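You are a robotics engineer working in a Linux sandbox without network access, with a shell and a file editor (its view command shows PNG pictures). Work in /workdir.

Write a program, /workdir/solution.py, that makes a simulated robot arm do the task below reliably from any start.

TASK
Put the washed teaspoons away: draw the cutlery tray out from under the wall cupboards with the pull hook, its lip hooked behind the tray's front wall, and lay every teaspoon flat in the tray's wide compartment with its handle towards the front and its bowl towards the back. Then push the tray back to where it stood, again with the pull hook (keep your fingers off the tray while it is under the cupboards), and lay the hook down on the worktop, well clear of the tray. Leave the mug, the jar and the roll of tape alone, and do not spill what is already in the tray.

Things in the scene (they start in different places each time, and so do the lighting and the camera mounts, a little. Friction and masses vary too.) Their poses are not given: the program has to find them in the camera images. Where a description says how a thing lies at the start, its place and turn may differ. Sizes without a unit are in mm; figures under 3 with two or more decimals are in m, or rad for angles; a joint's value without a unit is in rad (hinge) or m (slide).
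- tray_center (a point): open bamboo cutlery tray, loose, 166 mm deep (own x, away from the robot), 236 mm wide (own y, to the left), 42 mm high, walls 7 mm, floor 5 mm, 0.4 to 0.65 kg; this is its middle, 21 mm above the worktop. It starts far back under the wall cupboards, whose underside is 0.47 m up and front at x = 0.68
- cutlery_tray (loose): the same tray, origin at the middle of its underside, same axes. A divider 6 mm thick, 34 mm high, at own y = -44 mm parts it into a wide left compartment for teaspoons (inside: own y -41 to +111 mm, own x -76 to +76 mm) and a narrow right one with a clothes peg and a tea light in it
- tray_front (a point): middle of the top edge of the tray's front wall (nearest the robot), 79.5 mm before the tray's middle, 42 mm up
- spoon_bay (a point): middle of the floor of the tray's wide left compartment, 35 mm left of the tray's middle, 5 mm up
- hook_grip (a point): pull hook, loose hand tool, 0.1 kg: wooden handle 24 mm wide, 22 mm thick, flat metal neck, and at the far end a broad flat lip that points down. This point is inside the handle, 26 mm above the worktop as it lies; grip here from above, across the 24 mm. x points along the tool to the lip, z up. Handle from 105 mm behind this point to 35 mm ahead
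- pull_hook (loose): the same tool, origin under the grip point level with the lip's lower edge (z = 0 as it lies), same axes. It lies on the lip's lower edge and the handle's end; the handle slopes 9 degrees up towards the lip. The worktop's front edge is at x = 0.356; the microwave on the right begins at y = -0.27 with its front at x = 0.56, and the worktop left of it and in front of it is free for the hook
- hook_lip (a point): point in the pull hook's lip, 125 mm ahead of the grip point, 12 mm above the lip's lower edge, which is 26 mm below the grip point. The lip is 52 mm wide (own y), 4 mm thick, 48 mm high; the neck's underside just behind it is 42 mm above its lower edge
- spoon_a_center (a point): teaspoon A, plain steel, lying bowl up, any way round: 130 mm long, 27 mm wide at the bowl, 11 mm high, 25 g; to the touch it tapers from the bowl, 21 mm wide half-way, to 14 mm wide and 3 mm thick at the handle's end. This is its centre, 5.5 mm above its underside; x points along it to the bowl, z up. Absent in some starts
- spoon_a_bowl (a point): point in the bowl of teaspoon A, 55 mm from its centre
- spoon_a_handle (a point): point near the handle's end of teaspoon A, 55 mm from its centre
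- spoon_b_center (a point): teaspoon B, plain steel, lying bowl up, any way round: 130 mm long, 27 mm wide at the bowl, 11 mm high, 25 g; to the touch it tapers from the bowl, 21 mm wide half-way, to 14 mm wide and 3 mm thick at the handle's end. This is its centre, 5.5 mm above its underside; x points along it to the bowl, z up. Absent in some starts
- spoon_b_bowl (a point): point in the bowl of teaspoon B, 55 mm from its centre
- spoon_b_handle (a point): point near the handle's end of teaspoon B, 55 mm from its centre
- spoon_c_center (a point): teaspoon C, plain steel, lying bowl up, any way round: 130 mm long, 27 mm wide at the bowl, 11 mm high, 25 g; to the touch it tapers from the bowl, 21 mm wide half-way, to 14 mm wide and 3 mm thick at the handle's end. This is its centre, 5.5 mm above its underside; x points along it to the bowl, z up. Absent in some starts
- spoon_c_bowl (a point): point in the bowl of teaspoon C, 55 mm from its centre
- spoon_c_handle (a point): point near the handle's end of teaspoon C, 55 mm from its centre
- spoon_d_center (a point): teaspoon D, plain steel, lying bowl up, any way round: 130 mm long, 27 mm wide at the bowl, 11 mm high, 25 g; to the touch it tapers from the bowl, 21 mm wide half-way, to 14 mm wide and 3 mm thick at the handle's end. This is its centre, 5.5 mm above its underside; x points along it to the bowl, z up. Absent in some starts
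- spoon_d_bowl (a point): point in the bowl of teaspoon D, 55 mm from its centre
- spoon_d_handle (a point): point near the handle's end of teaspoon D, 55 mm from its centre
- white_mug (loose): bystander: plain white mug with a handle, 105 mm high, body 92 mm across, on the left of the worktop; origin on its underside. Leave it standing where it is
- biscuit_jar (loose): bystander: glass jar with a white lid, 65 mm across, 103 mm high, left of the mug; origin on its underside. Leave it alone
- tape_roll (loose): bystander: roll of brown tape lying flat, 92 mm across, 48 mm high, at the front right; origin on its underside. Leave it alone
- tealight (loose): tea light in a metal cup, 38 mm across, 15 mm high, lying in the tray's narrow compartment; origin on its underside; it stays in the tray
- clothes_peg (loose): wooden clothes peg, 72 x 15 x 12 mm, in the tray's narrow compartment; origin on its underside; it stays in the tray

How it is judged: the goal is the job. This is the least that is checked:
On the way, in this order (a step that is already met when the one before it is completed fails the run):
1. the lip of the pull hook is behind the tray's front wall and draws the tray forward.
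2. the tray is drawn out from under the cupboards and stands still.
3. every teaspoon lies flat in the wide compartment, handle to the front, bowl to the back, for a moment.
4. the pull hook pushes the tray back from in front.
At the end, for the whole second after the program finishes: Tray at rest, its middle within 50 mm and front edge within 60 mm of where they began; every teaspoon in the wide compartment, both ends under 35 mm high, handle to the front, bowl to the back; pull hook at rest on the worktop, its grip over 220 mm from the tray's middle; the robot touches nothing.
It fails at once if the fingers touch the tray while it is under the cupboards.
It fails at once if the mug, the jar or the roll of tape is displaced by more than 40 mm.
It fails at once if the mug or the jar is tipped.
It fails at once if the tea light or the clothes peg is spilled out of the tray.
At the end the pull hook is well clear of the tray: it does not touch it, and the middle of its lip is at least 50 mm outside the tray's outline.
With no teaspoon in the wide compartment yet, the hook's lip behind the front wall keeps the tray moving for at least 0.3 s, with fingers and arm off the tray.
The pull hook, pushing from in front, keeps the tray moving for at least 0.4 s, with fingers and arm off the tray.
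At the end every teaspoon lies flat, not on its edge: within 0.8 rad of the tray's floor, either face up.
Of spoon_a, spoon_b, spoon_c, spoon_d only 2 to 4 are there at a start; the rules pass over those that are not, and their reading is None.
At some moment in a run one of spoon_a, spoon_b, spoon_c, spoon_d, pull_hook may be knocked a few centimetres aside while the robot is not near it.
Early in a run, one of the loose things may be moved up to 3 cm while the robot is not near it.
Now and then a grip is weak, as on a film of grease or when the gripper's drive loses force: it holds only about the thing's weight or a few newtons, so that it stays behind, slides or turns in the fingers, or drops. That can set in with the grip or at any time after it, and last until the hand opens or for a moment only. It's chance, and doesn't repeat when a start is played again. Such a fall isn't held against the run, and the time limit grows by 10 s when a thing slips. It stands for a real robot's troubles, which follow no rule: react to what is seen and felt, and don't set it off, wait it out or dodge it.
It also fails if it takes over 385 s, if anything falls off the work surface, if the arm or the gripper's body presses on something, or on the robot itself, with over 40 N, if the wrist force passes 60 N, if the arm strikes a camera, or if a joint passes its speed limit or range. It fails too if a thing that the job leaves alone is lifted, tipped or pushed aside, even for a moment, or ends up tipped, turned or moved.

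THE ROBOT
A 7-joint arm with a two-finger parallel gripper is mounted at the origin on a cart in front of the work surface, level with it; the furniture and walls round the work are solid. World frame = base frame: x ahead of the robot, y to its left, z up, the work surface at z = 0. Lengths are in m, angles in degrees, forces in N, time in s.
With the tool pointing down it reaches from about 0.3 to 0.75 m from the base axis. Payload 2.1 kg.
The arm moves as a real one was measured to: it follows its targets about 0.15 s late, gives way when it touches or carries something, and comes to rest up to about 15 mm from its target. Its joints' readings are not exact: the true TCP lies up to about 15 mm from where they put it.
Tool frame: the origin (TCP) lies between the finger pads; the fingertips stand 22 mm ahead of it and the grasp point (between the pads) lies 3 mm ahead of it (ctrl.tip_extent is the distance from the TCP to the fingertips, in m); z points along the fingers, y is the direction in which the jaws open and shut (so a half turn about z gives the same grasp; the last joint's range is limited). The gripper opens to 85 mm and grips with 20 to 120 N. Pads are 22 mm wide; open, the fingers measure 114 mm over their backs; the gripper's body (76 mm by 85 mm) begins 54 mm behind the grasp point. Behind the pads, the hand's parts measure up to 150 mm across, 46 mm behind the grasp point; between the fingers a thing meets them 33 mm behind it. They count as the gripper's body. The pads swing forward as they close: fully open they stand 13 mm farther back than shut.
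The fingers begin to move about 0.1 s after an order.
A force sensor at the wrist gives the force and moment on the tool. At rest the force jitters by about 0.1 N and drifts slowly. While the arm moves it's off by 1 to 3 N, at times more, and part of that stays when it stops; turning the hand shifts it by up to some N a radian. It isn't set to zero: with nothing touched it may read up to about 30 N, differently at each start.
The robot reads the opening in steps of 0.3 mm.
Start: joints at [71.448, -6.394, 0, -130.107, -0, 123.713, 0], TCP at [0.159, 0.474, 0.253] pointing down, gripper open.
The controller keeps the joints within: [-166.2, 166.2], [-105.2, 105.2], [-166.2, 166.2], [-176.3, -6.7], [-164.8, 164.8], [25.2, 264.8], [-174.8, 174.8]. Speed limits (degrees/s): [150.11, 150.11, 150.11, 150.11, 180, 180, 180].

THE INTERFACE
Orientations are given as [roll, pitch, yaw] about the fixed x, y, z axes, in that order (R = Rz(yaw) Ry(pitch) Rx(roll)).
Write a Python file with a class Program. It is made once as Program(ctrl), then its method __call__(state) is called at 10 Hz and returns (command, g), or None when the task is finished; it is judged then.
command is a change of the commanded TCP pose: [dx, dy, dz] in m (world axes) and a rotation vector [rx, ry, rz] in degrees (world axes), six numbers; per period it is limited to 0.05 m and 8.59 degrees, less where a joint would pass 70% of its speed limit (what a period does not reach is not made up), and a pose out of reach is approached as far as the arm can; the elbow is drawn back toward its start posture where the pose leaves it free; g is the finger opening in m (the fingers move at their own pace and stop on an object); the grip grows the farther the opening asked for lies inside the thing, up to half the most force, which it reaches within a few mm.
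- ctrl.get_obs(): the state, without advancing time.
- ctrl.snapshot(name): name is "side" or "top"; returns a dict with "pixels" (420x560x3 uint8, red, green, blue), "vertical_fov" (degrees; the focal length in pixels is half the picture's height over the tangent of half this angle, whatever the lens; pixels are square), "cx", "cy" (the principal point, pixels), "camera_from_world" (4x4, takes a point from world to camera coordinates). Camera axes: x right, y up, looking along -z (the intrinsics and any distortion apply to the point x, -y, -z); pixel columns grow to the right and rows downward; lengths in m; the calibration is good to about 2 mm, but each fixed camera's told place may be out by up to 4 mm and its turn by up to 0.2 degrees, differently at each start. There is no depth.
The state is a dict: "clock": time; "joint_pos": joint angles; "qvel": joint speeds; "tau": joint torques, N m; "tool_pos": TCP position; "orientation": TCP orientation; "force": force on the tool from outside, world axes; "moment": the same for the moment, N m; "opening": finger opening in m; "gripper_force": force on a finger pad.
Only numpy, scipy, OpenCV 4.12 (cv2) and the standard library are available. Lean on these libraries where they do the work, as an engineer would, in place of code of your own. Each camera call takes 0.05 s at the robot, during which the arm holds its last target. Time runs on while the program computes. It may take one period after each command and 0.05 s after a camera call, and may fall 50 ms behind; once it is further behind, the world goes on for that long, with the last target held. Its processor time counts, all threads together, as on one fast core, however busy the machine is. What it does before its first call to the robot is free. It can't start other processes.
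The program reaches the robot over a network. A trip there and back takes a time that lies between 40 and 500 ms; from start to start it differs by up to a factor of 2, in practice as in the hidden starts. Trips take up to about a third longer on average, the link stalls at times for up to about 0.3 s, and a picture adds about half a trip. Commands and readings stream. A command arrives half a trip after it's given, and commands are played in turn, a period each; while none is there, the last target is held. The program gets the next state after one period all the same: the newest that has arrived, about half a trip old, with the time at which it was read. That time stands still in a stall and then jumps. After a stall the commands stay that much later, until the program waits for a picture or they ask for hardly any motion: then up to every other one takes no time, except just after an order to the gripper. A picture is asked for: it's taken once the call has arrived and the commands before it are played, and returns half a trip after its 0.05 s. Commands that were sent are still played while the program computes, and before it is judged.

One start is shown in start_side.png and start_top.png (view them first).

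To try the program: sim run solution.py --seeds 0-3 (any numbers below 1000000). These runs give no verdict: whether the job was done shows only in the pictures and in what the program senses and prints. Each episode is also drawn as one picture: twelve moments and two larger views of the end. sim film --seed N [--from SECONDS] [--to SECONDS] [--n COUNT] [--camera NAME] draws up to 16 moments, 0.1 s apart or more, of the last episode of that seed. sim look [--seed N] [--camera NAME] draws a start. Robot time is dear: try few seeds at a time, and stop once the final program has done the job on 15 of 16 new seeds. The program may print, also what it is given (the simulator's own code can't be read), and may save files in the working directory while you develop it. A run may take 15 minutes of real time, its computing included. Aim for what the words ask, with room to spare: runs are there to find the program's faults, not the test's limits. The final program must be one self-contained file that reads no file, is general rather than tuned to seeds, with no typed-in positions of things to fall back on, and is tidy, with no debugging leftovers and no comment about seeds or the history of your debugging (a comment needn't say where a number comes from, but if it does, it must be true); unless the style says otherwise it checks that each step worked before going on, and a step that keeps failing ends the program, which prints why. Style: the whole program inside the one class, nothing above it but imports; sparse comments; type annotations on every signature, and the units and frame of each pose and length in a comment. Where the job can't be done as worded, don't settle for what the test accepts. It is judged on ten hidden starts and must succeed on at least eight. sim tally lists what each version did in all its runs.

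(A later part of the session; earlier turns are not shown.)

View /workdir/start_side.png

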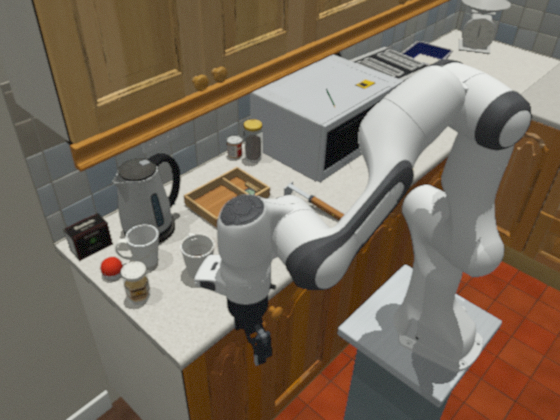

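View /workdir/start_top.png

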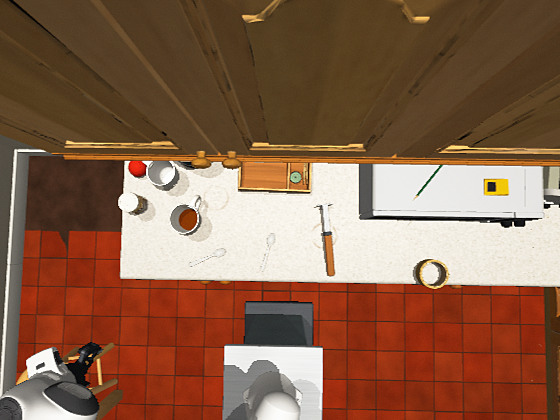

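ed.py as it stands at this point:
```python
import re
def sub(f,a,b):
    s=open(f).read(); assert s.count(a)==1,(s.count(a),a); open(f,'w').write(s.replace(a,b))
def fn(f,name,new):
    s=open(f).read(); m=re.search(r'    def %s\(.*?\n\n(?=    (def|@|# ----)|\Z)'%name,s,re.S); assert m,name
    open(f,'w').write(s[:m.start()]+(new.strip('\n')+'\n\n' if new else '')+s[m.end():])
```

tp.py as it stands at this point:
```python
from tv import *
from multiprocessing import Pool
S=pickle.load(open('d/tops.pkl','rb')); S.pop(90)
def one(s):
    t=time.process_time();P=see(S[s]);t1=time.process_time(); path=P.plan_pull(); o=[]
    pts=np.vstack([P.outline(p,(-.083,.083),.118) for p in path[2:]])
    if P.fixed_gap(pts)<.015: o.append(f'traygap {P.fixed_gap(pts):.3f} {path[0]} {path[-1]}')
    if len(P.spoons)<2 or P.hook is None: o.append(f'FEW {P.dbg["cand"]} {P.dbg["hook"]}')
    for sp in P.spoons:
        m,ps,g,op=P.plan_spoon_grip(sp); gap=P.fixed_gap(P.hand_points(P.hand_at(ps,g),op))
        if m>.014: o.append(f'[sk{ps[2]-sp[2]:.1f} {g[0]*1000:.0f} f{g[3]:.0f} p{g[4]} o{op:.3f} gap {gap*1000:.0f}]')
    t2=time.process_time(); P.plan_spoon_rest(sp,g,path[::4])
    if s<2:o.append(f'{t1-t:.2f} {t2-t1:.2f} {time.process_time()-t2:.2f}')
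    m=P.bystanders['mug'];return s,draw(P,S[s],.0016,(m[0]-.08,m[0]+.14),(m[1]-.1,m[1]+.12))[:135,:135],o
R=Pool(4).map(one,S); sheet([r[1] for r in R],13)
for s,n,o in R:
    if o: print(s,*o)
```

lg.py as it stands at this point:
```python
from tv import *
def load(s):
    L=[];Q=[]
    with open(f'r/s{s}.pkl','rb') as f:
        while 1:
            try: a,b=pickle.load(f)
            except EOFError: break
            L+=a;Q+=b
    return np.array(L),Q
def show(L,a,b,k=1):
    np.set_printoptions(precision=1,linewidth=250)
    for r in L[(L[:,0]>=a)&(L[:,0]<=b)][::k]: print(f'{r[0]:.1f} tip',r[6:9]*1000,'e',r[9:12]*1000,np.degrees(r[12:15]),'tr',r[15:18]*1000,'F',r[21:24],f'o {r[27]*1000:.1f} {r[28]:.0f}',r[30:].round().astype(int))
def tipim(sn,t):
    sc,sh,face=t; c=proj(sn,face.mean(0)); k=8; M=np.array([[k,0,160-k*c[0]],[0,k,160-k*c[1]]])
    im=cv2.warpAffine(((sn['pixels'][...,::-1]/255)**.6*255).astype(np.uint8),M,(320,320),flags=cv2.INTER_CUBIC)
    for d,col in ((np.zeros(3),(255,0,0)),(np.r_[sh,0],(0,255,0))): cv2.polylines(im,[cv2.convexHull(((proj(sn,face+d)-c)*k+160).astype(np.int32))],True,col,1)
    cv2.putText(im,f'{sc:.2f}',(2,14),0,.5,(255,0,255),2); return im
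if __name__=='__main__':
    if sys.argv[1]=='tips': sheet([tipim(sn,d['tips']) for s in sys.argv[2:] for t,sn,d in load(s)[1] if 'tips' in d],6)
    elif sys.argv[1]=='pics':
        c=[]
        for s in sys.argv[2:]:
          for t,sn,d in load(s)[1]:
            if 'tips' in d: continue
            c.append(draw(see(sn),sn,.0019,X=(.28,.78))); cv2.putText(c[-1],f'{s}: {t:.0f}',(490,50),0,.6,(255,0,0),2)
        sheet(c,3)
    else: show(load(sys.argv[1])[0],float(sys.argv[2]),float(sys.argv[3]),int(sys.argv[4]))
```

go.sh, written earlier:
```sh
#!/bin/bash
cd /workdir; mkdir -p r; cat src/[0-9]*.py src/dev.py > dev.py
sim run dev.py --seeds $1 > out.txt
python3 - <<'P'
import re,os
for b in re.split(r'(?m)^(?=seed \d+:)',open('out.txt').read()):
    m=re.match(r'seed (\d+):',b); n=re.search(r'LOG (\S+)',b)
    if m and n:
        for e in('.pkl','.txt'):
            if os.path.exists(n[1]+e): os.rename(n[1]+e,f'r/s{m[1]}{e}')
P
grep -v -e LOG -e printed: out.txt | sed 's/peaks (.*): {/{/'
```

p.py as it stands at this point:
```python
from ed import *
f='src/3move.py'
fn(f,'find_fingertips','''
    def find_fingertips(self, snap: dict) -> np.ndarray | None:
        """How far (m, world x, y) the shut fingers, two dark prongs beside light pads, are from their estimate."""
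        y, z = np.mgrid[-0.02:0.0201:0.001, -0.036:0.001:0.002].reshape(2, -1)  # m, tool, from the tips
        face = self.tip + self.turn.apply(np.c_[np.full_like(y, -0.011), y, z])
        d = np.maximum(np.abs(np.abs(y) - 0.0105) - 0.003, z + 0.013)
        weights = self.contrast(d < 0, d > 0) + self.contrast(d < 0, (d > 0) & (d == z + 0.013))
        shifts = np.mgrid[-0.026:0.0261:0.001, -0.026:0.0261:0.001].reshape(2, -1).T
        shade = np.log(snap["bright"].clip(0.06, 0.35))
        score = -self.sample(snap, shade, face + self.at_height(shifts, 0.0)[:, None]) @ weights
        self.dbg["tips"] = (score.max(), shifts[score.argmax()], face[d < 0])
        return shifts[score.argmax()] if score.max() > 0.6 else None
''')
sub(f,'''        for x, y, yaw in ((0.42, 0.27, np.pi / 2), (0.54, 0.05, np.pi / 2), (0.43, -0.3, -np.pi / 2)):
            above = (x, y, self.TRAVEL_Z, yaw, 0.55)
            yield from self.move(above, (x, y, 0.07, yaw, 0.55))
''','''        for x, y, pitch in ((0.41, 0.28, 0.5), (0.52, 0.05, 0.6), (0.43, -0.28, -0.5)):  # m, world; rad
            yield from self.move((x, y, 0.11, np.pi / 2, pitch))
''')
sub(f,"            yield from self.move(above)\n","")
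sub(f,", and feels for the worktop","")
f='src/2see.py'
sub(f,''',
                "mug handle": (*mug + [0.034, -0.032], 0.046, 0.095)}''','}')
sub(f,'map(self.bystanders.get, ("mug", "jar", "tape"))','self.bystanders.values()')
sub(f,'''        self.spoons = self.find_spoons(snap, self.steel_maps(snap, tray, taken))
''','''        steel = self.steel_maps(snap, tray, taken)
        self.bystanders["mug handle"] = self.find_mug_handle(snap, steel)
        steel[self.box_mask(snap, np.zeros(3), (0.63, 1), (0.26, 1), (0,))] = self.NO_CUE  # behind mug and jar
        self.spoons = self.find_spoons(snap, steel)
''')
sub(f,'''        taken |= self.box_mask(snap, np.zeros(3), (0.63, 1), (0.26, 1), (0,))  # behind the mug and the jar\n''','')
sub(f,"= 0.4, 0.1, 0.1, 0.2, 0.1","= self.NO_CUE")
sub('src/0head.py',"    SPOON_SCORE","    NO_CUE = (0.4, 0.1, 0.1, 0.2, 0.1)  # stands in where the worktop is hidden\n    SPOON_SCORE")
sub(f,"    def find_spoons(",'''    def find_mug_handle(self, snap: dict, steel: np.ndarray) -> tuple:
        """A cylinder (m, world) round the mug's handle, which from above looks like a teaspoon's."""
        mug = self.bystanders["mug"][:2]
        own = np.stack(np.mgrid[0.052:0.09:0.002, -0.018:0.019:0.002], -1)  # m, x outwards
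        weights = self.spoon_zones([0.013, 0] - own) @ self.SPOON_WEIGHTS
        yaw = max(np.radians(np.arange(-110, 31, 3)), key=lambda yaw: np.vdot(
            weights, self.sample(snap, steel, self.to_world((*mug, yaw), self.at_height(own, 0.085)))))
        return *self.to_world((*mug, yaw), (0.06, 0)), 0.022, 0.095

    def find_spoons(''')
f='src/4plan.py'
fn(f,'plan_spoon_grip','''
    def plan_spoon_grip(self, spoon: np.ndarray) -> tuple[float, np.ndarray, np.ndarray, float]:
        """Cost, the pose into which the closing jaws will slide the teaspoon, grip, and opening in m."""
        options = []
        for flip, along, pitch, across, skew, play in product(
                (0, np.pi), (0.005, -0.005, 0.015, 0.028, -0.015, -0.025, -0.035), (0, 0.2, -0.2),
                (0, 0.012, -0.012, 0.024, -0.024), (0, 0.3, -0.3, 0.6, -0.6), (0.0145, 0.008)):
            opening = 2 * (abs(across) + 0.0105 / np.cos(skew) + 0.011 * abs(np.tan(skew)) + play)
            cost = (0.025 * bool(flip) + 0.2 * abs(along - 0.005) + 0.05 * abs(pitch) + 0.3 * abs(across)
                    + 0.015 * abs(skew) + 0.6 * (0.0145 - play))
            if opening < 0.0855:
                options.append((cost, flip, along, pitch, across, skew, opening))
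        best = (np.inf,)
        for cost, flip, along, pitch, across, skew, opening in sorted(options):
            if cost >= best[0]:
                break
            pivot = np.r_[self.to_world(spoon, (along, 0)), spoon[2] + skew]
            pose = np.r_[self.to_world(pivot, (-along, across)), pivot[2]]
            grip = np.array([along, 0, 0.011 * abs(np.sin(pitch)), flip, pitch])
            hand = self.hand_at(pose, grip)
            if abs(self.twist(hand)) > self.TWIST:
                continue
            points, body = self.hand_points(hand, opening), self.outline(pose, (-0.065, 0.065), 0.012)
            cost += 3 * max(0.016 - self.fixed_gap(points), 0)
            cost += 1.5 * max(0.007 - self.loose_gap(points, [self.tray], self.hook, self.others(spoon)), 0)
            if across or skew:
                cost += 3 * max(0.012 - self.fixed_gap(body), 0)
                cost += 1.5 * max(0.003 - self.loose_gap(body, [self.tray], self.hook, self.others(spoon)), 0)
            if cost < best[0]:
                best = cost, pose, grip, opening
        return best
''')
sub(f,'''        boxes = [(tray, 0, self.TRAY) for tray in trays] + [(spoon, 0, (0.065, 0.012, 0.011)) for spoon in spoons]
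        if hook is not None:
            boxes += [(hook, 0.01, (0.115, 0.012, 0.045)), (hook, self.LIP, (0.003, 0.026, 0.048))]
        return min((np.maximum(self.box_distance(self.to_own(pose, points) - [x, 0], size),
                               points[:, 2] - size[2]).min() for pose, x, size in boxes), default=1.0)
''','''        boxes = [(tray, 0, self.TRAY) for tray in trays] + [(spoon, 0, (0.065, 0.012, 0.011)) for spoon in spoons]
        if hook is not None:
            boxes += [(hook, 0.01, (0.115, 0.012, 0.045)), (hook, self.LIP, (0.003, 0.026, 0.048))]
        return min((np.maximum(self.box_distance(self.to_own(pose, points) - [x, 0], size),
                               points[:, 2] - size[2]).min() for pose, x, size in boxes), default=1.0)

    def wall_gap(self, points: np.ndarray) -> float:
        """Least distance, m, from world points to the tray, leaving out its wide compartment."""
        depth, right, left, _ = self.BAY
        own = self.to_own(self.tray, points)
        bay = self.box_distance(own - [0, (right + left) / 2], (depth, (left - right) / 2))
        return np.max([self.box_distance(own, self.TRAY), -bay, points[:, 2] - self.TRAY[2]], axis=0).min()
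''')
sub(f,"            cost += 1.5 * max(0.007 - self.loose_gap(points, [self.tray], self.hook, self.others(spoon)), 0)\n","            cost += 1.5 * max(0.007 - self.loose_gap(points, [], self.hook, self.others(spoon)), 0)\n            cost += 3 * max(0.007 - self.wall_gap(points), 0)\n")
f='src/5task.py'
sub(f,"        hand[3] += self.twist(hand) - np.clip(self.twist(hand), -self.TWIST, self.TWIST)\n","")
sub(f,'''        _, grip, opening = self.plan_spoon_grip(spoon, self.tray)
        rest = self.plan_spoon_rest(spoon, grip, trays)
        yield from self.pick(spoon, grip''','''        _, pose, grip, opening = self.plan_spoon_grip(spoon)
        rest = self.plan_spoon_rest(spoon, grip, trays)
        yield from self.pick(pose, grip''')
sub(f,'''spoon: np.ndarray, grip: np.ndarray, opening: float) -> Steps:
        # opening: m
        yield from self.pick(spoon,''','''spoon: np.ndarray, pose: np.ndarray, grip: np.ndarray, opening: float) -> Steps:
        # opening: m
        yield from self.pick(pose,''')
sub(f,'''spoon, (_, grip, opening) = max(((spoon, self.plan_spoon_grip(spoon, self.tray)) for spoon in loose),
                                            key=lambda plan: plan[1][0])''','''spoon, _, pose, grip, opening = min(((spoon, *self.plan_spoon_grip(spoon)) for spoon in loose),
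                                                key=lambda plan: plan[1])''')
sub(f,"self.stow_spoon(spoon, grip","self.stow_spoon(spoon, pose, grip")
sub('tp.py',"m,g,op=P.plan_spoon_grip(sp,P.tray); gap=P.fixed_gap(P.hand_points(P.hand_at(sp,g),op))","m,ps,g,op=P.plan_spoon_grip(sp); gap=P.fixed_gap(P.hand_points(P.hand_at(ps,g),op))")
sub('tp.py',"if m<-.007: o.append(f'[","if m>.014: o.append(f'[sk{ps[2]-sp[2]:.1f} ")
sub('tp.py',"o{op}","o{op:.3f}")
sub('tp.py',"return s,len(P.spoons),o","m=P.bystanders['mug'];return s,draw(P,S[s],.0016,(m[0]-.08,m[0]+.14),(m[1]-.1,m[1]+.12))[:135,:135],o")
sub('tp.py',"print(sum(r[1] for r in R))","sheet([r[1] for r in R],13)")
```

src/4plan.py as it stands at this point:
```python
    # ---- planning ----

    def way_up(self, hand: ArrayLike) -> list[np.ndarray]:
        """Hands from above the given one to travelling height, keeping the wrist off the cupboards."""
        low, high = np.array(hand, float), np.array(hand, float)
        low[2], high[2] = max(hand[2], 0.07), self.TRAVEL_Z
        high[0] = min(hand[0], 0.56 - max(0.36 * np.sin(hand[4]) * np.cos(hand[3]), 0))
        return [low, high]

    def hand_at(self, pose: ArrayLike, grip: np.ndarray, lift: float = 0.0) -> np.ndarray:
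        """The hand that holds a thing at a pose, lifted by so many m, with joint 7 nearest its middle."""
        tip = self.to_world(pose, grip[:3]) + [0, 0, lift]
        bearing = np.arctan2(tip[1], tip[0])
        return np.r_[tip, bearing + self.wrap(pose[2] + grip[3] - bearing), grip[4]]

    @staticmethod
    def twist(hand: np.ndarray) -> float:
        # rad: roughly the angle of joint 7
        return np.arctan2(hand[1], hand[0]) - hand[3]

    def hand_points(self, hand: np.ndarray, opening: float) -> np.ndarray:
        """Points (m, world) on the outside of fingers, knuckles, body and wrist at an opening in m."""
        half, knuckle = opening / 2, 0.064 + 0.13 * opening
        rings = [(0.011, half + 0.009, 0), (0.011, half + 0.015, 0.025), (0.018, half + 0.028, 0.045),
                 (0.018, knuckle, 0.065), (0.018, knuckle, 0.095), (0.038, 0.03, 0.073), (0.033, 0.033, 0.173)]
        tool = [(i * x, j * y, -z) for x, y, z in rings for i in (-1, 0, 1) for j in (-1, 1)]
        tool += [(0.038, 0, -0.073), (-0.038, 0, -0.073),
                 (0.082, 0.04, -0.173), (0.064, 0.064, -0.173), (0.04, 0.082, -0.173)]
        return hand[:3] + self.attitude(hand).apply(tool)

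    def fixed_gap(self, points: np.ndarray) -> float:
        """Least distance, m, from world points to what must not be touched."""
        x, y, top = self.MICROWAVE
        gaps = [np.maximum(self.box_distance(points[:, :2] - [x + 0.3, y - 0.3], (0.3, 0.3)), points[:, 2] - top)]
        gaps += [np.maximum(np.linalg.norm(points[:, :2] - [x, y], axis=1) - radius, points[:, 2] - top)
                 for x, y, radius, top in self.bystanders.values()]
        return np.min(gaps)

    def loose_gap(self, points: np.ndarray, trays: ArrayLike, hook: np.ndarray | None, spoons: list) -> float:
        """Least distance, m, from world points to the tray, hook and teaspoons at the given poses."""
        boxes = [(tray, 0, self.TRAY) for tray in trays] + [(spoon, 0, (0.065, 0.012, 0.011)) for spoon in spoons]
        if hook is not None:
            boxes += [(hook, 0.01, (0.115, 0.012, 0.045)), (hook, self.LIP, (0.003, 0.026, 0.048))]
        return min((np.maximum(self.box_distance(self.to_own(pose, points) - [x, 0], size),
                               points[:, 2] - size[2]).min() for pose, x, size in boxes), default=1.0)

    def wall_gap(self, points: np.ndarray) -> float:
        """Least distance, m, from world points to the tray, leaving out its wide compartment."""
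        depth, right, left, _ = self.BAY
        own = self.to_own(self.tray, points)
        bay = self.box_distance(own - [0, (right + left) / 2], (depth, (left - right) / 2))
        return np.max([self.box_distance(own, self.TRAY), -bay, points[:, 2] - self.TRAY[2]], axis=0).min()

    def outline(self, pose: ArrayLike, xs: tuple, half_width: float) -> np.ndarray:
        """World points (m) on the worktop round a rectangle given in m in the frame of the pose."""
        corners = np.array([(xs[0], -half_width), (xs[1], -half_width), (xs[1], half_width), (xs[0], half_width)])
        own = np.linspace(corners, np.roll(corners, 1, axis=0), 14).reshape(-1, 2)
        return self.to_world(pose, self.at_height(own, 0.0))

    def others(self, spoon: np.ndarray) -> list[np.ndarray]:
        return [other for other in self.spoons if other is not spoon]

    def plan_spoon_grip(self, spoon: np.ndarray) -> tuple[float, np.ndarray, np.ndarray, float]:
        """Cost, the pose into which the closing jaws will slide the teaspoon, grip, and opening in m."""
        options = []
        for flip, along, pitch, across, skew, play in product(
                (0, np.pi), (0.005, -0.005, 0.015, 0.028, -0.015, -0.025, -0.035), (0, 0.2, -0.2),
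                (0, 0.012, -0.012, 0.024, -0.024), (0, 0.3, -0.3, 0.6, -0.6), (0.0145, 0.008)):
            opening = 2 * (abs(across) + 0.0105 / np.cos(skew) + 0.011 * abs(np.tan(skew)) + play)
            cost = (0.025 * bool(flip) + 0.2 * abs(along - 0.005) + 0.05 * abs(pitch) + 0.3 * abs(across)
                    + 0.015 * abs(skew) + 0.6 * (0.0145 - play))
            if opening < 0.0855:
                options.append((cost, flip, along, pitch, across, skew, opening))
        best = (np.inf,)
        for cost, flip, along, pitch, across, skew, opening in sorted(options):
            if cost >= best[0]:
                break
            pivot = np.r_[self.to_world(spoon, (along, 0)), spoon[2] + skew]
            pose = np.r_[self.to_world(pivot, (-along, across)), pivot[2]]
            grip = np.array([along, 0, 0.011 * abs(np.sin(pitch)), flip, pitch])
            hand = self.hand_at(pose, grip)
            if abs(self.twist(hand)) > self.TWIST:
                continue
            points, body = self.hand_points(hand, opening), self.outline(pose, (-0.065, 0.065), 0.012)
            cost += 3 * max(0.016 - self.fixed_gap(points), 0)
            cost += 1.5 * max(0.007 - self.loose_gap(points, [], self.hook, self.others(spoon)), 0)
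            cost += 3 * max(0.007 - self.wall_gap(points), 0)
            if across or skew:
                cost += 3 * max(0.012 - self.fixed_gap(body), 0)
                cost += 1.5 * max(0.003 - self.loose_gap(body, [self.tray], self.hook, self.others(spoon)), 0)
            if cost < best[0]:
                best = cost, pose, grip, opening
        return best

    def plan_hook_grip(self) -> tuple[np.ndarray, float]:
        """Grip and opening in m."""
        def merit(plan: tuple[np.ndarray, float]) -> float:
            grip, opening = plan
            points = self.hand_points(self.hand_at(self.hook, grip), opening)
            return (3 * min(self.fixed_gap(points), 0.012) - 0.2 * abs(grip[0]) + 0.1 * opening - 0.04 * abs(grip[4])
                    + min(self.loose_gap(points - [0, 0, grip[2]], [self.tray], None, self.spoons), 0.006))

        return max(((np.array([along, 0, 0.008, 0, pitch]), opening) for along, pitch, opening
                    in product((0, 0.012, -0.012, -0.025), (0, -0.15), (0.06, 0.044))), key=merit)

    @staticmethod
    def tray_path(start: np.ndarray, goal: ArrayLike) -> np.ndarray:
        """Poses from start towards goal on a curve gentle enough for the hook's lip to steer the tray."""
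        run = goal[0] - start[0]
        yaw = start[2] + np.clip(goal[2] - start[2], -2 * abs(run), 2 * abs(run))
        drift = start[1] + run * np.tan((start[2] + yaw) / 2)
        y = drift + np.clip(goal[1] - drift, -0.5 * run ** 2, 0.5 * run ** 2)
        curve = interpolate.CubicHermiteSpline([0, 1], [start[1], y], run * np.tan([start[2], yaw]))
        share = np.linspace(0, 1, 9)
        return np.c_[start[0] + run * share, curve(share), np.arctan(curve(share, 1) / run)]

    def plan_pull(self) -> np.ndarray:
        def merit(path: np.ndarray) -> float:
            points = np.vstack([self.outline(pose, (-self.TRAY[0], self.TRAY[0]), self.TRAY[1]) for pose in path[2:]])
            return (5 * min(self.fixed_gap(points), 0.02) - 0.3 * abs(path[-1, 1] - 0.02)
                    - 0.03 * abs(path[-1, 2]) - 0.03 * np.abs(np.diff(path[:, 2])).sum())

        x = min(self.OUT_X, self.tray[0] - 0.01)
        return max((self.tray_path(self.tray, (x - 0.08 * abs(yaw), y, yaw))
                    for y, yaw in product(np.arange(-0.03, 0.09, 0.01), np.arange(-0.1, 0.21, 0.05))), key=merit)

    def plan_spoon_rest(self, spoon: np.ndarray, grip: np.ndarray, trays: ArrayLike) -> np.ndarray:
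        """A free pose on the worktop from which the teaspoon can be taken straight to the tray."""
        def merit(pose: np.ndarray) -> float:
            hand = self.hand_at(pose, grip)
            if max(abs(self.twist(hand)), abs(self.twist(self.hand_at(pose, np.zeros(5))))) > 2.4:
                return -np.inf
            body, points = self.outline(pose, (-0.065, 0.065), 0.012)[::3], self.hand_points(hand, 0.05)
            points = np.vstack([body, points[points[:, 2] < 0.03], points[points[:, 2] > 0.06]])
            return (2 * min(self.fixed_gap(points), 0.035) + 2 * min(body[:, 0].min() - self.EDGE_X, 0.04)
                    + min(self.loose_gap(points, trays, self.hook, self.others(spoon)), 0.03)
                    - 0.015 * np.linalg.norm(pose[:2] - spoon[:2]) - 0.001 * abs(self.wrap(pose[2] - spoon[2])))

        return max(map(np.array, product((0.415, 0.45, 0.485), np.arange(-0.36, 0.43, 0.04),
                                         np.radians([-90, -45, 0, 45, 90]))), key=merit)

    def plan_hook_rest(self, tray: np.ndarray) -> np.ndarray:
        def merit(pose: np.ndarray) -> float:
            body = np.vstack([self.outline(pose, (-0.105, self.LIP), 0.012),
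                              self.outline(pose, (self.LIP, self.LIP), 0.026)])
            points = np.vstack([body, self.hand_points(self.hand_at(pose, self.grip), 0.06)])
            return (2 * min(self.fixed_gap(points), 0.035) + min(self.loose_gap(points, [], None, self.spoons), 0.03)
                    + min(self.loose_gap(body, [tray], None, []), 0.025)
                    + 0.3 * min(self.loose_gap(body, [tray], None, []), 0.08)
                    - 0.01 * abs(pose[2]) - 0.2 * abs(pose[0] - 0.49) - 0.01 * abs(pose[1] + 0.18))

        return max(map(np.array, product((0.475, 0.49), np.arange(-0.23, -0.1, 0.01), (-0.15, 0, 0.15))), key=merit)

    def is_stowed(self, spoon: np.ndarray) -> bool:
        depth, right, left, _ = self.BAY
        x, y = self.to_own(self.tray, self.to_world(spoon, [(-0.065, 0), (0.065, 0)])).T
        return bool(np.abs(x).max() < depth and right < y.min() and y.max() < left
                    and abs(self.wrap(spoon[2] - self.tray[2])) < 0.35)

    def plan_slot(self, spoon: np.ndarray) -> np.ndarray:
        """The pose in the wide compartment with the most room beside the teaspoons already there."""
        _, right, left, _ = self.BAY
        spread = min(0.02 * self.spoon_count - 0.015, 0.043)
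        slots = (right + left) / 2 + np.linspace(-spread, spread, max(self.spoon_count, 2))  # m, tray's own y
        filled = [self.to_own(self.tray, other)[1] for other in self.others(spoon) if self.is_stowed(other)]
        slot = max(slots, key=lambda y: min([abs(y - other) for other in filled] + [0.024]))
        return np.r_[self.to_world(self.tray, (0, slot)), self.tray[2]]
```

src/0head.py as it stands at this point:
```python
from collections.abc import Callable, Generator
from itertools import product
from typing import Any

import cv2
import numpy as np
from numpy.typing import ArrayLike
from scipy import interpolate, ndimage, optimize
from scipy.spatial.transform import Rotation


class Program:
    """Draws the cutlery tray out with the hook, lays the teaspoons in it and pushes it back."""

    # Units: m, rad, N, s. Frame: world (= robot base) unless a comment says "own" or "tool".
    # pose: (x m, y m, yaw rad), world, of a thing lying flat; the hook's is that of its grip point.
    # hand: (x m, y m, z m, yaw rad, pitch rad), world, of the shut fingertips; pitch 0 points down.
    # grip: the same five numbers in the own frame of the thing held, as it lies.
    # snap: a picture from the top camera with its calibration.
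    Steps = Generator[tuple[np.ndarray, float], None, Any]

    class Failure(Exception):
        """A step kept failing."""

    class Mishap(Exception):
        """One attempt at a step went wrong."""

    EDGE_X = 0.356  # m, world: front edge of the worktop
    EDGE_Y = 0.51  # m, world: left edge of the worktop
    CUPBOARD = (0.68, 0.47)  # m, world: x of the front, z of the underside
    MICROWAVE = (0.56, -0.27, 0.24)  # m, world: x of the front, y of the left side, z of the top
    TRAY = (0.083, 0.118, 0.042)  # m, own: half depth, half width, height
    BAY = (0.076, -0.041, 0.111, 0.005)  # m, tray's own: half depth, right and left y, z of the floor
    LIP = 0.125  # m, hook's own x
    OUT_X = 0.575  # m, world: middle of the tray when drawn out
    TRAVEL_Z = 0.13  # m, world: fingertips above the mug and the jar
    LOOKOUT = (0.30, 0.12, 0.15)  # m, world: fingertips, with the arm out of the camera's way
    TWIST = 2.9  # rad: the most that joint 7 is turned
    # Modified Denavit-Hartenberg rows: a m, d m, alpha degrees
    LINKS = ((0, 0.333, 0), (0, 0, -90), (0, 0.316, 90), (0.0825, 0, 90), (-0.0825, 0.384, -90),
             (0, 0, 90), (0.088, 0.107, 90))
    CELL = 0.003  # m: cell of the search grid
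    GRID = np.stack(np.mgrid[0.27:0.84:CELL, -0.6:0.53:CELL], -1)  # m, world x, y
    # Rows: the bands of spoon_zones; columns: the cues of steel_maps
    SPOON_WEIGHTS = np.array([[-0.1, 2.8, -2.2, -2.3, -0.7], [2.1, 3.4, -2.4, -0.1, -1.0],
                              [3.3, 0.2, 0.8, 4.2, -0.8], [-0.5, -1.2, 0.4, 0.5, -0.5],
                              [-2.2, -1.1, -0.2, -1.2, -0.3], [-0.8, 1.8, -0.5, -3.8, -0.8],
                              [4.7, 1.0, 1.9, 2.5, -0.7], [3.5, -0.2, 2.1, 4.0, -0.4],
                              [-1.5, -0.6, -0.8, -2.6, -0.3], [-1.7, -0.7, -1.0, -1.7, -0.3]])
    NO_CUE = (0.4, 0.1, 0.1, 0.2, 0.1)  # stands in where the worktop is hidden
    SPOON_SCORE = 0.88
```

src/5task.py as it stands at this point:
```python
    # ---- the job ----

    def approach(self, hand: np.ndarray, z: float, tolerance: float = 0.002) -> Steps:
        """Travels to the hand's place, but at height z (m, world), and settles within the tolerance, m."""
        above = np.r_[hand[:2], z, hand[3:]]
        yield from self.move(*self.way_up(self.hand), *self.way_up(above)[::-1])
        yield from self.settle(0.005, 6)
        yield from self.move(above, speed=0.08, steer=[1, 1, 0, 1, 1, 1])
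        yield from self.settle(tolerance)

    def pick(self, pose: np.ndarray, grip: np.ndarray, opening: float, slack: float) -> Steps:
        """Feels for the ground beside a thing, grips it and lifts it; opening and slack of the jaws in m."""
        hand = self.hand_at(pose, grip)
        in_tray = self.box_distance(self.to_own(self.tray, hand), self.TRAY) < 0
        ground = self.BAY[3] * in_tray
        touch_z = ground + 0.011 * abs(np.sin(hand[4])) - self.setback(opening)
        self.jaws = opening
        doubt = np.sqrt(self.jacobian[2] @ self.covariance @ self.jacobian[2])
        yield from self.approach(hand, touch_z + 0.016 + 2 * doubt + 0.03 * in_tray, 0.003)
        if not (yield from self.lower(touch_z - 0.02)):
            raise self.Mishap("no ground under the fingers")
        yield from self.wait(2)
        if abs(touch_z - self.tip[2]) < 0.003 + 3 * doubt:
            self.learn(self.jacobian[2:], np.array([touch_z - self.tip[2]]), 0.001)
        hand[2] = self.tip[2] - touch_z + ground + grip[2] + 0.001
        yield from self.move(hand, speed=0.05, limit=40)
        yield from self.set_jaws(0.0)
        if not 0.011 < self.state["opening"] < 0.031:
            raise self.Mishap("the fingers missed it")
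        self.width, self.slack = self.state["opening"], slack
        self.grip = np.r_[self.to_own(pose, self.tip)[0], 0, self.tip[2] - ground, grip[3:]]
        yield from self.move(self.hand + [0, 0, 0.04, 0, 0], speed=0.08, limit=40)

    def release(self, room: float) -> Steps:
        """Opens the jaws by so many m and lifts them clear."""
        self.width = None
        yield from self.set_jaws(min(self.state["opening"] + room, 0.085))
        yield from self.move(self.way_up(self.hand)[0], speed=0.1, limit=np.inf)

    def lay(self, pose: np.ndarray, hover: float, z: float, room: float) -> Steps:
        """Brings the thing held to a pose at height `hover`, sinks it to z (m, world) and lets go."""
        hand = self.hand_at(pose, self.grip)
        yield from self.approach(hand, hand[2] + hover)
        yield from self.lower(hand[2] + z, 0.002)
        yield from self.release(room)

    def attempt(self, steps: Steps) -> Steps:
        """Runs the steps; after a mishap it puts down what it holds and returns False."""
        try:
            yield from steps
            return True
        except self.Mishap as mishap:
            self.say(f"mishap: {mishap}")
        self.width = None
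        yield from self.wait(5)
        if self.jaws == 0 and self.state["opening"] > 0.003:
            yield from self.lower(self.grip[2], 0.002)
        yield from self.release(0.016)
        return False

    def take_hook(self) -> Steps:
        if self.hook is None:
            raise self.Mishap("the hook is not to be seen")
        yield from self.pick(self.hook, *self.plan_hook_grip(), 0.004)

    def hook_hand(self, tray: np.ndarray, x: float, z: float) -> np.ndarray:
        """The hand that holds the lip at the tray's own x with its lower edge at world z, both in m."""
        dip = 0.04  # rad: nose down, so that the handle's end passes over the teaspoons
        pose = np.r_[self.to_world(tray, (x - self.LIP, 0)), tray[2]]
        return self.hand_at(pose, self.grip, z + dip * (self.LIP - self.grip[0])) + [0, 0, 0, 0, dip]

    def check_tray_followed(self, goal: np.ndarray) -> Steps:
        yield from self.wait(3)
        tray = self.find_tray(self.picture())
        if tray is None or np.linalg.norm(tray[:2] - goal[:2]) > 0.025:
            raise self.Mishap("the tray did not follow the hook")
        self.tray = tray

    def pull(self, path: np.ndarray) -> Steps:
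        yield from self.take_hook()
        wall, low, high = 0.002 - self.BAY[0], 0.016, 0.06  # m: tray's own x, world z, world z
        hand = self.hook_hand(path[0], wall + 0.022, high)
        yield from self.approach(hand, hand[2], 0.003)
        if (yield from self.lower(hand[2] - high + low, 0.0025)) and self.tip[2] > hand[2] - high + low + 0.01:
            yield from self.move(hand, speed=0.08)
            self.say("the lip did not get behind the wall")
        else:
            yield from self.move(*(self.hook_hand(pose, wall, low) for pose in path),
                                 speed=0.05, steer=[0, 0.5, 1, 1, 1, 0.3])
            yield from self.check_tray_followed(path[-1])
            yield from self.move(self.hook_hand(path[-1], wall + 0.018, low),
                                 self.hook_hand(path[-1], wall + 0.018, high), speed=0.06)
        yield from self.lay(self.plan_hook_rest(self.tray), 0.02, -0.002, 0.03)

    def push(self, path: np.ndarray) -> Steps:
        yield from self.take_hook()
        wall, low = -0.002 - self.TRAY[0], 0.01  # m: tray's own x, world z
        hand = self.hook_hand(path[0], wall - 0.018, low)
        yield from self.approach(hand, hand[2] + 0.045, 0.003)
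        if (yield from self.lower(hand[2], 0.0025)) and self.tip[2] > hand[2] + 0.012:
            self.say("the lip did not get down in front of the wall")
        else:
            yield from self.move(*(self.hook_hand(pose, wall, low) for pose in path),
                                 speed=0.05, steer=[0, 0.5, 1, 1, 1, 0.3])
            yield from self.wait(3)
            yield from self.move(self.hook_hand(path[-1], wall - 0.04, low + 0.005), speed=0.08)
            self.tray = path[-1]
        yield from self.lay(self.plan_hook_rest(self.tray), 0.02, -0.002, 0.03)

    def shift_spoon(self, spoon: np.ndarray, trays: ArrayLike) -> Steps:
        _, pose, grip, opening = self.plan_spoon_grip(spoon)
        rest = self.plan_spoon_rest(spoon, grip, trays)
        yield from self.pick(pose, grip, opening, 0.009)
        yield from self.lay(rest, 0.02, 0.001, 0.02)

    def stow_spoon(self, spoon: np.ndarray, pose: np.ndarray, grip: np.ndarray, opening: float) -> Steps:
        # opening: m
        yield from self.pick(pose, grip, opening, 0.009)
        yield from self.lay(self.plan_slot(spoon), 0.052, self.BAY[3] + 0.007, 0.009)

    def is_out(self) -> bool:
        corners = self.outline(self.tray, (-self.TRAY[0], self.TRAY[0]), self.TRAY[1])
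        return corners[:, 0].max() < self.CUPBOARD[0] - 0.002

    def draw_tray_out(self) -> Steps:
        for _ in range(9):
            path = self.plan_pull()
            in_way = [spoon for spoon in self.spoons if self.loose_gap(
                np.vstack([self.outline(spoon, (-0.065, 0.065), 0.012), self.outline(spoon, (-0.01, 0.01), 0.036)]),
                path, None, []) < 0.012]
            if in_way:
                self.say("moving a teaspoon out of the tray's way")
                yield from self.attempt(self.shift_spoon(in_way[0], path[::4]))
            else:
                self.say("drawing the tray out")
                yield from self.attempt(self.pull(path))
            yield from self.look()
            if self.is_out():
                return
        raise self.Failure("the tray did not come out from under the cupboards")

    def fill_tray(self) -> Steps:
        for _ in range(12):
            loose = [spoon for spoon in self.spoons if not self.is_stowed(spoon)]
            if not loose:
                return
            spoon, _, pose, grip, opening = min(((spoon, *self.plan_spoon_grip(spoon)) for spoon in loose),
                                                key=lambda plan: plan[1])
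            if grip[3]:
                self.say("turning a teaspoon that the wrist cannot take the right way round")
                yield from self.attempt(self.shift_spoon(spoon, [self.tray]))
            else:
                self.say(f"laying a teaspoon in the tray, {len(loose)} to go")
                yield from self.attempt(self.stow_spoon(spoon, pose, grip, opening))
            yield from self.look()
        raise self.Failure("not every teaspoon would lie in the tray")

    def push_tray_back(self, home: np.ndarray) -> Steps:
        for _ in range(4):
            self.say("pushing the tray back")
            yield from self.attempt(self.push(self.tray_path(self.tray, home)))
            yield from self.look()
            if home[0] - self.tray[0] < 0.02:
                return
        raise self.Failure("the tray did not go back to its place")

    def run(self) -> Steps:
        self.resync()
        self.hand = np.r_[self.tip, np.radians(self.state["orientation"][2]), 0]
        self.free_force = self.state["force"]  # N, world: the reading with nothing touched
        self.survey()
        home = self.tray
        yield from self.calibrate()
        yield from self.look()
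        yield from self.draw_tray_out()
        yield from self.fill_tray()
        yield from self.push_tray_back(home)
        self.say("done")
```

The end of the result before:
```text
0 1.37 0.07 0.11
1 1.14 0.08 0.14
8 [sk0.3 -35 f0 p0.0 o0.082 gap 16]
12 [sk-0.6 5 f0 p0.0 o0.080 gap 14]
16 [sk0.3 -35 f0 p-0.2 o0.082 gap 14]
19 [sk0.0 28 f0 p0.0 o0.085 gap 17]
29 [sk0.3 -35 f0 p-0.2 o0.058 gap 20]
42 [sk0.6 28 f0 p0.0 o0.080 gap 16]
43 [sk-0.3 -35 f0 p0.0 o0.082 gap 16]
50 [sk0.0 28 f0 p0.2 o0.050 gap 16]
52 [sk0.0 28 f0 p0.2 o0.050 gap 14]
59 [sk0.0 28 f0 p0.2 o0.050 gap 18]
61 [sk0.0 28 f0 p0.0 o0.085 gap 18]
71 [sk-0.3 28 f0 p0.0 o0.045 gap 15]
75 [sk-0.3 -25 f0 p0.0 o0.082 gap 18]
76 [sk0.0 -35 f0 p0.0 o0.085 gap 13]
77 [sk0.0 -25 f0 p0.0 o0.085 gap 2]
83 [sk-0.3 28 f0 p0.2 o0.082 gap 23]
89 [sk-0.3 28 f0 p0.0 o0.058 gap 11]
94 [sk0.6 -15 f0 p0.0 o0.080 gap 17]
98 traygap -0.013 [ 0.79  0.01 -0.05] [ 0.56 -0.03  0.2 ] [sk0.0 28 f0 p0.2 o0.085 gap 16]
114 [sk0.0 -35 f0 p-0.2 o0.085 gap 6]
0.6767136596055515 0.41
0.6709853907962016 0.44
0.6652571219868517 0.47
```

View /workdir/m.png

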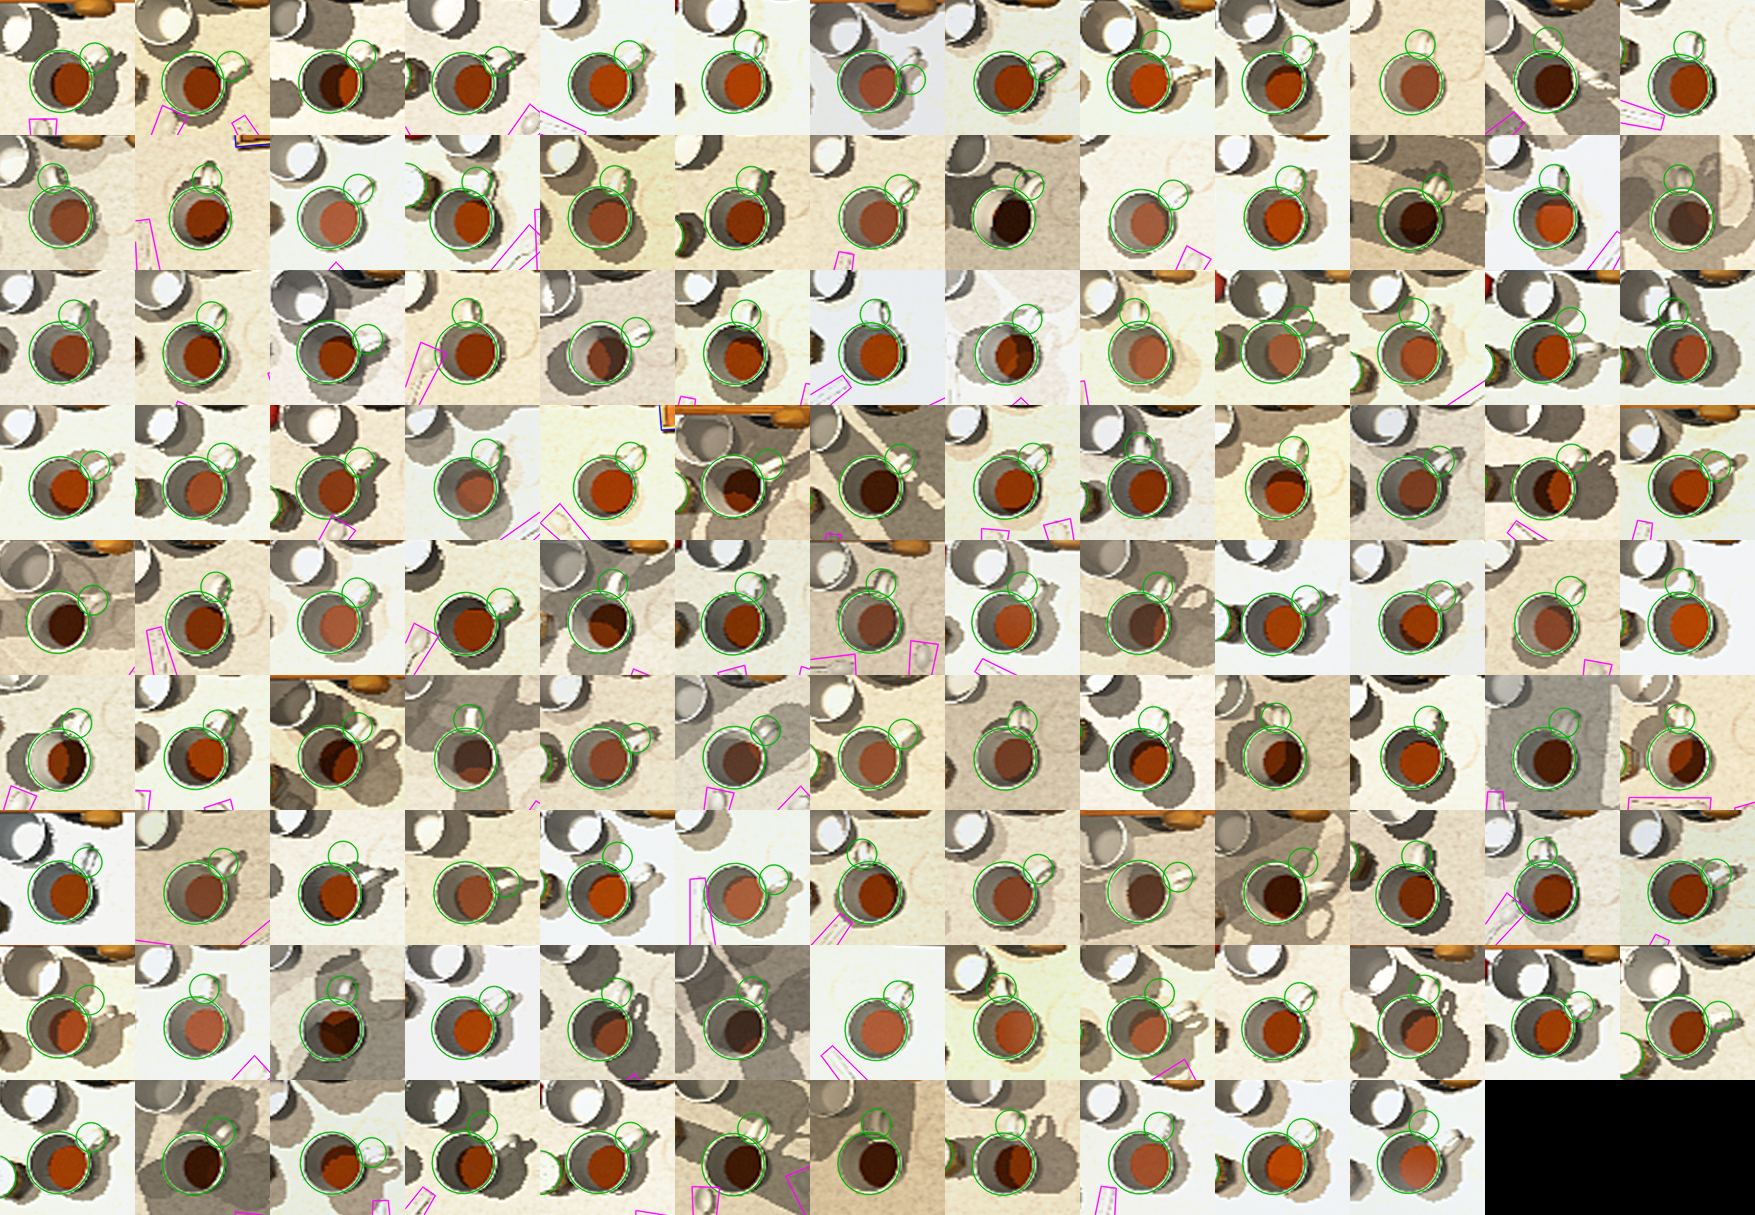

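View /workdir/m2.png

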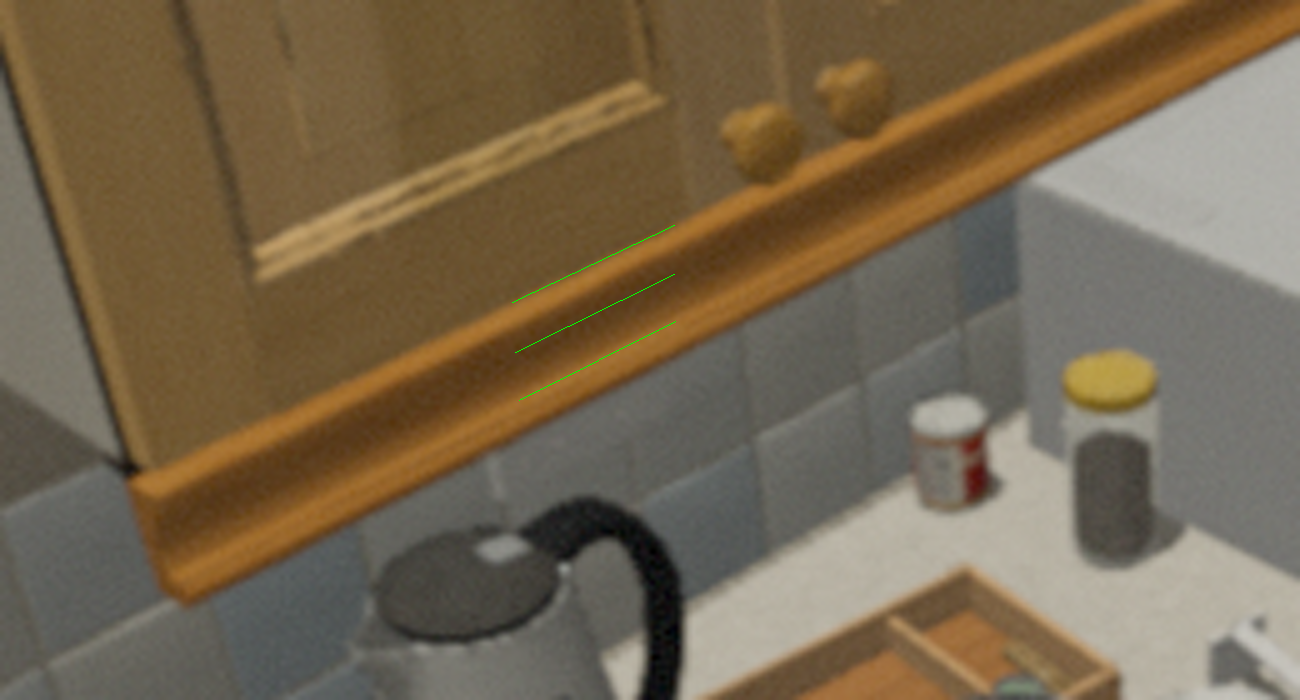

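```bash
cd /workdir; cat > p.py <<'E'
from ed import *
f='src/2see.py'
sub(f,'''        yaw = max(np.radians(np.arange(-110, 31, 3)), key=lambda yaw: np.vdot(
            weights, self.sample(snap, steel, self.to_world((*mug, yaw), self.at_height(own, 0.085)))))
''','''        score, yaw = max((np.vdot(weights, self.sample(snap, steel, self.to_world((*mug, yaw), top))), yaw)
                         for yaw in np.radians(np.arange(-110, 31, 3)))
        self.dbg["mh"] = score
        if score < 60:
            yaw = -1.4  # not seen: assume the worst, towards the tray
''')
sub(f,"        weights = self.spoon_zones([0.013","        top = self.at_height(own, 0.085)\n        weights = self.spoon_zones([0.013")
f='src/4plan.py'
sub(f,"(0.033, 0.033, 0.173)]","(0.033, 0.033, 0.173),\n                 (0.035, 0.035, 0.36)]")
sub(f,'''        return np.min(gaps)
''','''        gaps.append(np.maximum(self.PELMET[0] - 0.01 - points[:, 0], self.PELMET[1] - 0.1 - points[:, 2]))
        return np.min(gaps)
''')
sub('src/0head.py',"    MICROWAVE =","    PELMET = (0.67, 0.395)  # m, world: x of the front, z of the lower edge of the cupboards' trim\n    MICROWAVE =")
sub(f,"cost = (0.025 * bool(flip) +","cost = (0.025 * (not self.suits_tray((along, 0, 0, flip, pitch)))\n                    +")
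sub(f,"    def plan_spoon_grip(",'''    def suits_tray(self, grip: ArrayLike) -> bool:
        """Whether joint 7 and the pelmet let a teaspoon so gripped be laid in the tray."""
        wrist_x = self.tray[0] + grip[0] + 0.36 * np.sin(grip[4])  # m, world
        return not grip[3] and wrist_x < self.PELMET[0] - 0.06

    def plan_spoon_grip(''')
sub(f,"(0, -0.15), (0.06, 0.044)","(-0.2, -0.3), (0.06, 0.044)")
sub(f,"np.array([along, 0, 0.008, 0, pitch])","np.array([along + 0.004, 0, 0.009, 0, pitch])")
sub(f,"0.2 * abs(grip[0]) + 0.1 * opening - 0.04 * abs(grip[4])","0.2 * abs(grip[0]) + 0.1 * opening + 0.08 * grip[4]")
f='src/5task.py'
sub(f,'''        dip = 0.04  # rad: nose down, so that the handle's end passes over the teaspoons
        pose = np.r_[self.to_world(tray, (x - self.LIP, 0)), tray[2]]
''','''        pose = np.r_[self.to_world(tray, (x - self.LIP, 0)), tray[2]]
        # rad: nose down near the robot, so that the handle's end passes over the teaspoons
        dip = np.interp(pose[0], [0.38, 0.58], [0.1, 0.02])
''')
sub(f,"            if grip[3]:","            if not self.suits_tray(grip):")
sub('src/0head.py',"OUT_X = 0.575","OUT_X = 0.572")
sub('tp.py',"    if s<2:","    if P.dbg['mh']<130:o.append(f'mh {P.dbg[\"mh\"]:.0f}')\n    if s<2:")
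E
python3 p.py; OMP_NUM_THREADS=1 python3 tp.py | grep mh | sed 's/\[.*\]//' | tr '\n' ';'; time ./go.sh 0; cat r/s0.txt; python3 lg.py tips 0
```

View /workdir/m.png

```text
1  mh 109 1.11 0.09 0.13;9  mh 128;28  mh 89;36  mh 80;47  mh 97;51  mh 121;52  mh 119;55  mh 100;61  mh 115;64  mh 128;67  mh 110;69  mh 123;80  mh 68;81  mh 85;83  mh 129;91  mh 130;92  mh 89;96  mh 115;104  mh 76;107  mh 98;seed 0: ran (136.06 s, 6.07 s of it while the program computed)
  {'wrist_N': 15.59, 'joint_speed': 0.52}
     14.9 s  drawing the tray out
     51.5 s  laying a teaspoon in the tray, 2 to go
     73.9 s  laying a teaspoon in the tray, 1 to go
     99.0 s  pushing the tray back
    134.5 s  done
seed 0 drawn, picture: /workdir/pics/film_9_0.png
1 run
   0.0 tray [739, 18, -7] hook [482, -152, -6] spoons [[506, 317, 0], [468, -369, 113]] IN [] [1.55, 1.45, 0.08, 0.09, 0.08]
   4.3 tips 2.1 [-4.  5.] corr [0. 0. 0.]
   7.2 tips 1.99 [-1.  3.] corr [-2.3  5.3  0.3]
  10.6 tips 1.6 [-20.  -7.] corr [ 0.6  8.5 -2. ]
  13.6 tray [739, 18, -7] hook [481, -152, -6] spoons [[506, 317, 0], [467, -369, 113]] IN [] [1.56, 1.44, 0.09, 0.09, 0.09]
  14.9 ## drawing the tray out
  21.6 touch miss [-3.8] corr [-10.3   5.2   1.1]
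  23.5 jaws 23.4 F 58 tip [ 493.9 -156.4    7.1] err [-3.8  1.7 10.4] [ 0.3  0.4 -0.2] f [-0.2  0.1 -1.1]
  46.1 jaws 53.2 F 0 tip [ 505.2 -193.1    6.9] err [-2.   1.6  0. ] [ 0.5  0.4 -1. ] f [-0.2  0.2  0.9]
  50.0 tray [579, 21, 2] hook [494, -189, -9] spoons [[441, 327, 1], [468, -369, 113]] IN [] [1.41, 1.41, 0.09, 0.13, 0.11]
  51.5 ## laying a teaspoon in the tray, 2 to go
  58.0 touch miss [-0.6] corr [-5.2  6.6 -3. ]
  59.6 jaws 19.7 F 59 tip [449.5 330.8   1. ] err [0.6 0.  3.9] [-0.1 -0.   0.3] f [-0.   0.5  0.2]
  60.8 slot [-0. 10.] grip [8.6 0.  1.  0.  0. ]
  69.0 jaws 28.8 F 0 tip [589.2  31.3  12.2] err [-0.5  0.6 -3. ] [ 0.1  0.  -0.7] f [-0.1 -0.   0.3]
  72.4 tray [579, 21, 2] hook [494, -189, -9] spoons [[467, -369, 113]] IN [[6, 15, -1]] [1.43, 1.32, 0.05, 0.06, 0.12]
  73.9 ## laying a teaspoon in the tray, 1 to go
  81.9 touch miss [-1.2] corr [-14.3   2.7  -3.2]
  83.7 jaws 18.6 F 58 tip [ 466.5 -364.9    0.9] err [ 1.1 -1.   4.2] [-0.  -0.1  0.3] f [ 0.1 -0.1 -0. ]
  84.8 slot [ 0. 60.] grip [4.5 0.  0.9 0.  0. ]
  94.0 jaws 27.8 F 0 tip [584.   81.2  11.8] err [-0.5  0.3 -2.8] [0.2 0.1 0.4] f [ 0.1 -0.3  0.5]
  97.3 tray [579, 21, 2] hook [494, -189, -9] spoons [] IN [[9, 65, -6], [6, 15, -1]] [1.31, 1.32, 0.02, 0.05, 0.52]
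  99.0 ## pushing the tray back
 106.0 touch miss [-0.1] corr [-11.2   4.4  -2.9]
 107.8 jaws 23.4 F 59 tip [ 506.1 -193.4    7.1] err [-4.   2.4 10.3] [ 0.4  0.3 -0.7] f [-0.1  0.  -1.4]
 129.2 jaws 53.2 F 0 tip [ 505.7 -183.8    7.4] err [-1.8  1.6  0. ] [ 0.4  0.4 -1. ] f [0.4 0.2 0.8]
 133.0 tray [745, 26, -8] hook [493, -179, -9] spoons [] IN [] [0.56, 0.57, 0.53, 0.51, 0.57]
 134.5 ## done

real	3m36.532s
user	0m0.075s
sys	0m0.032s
```

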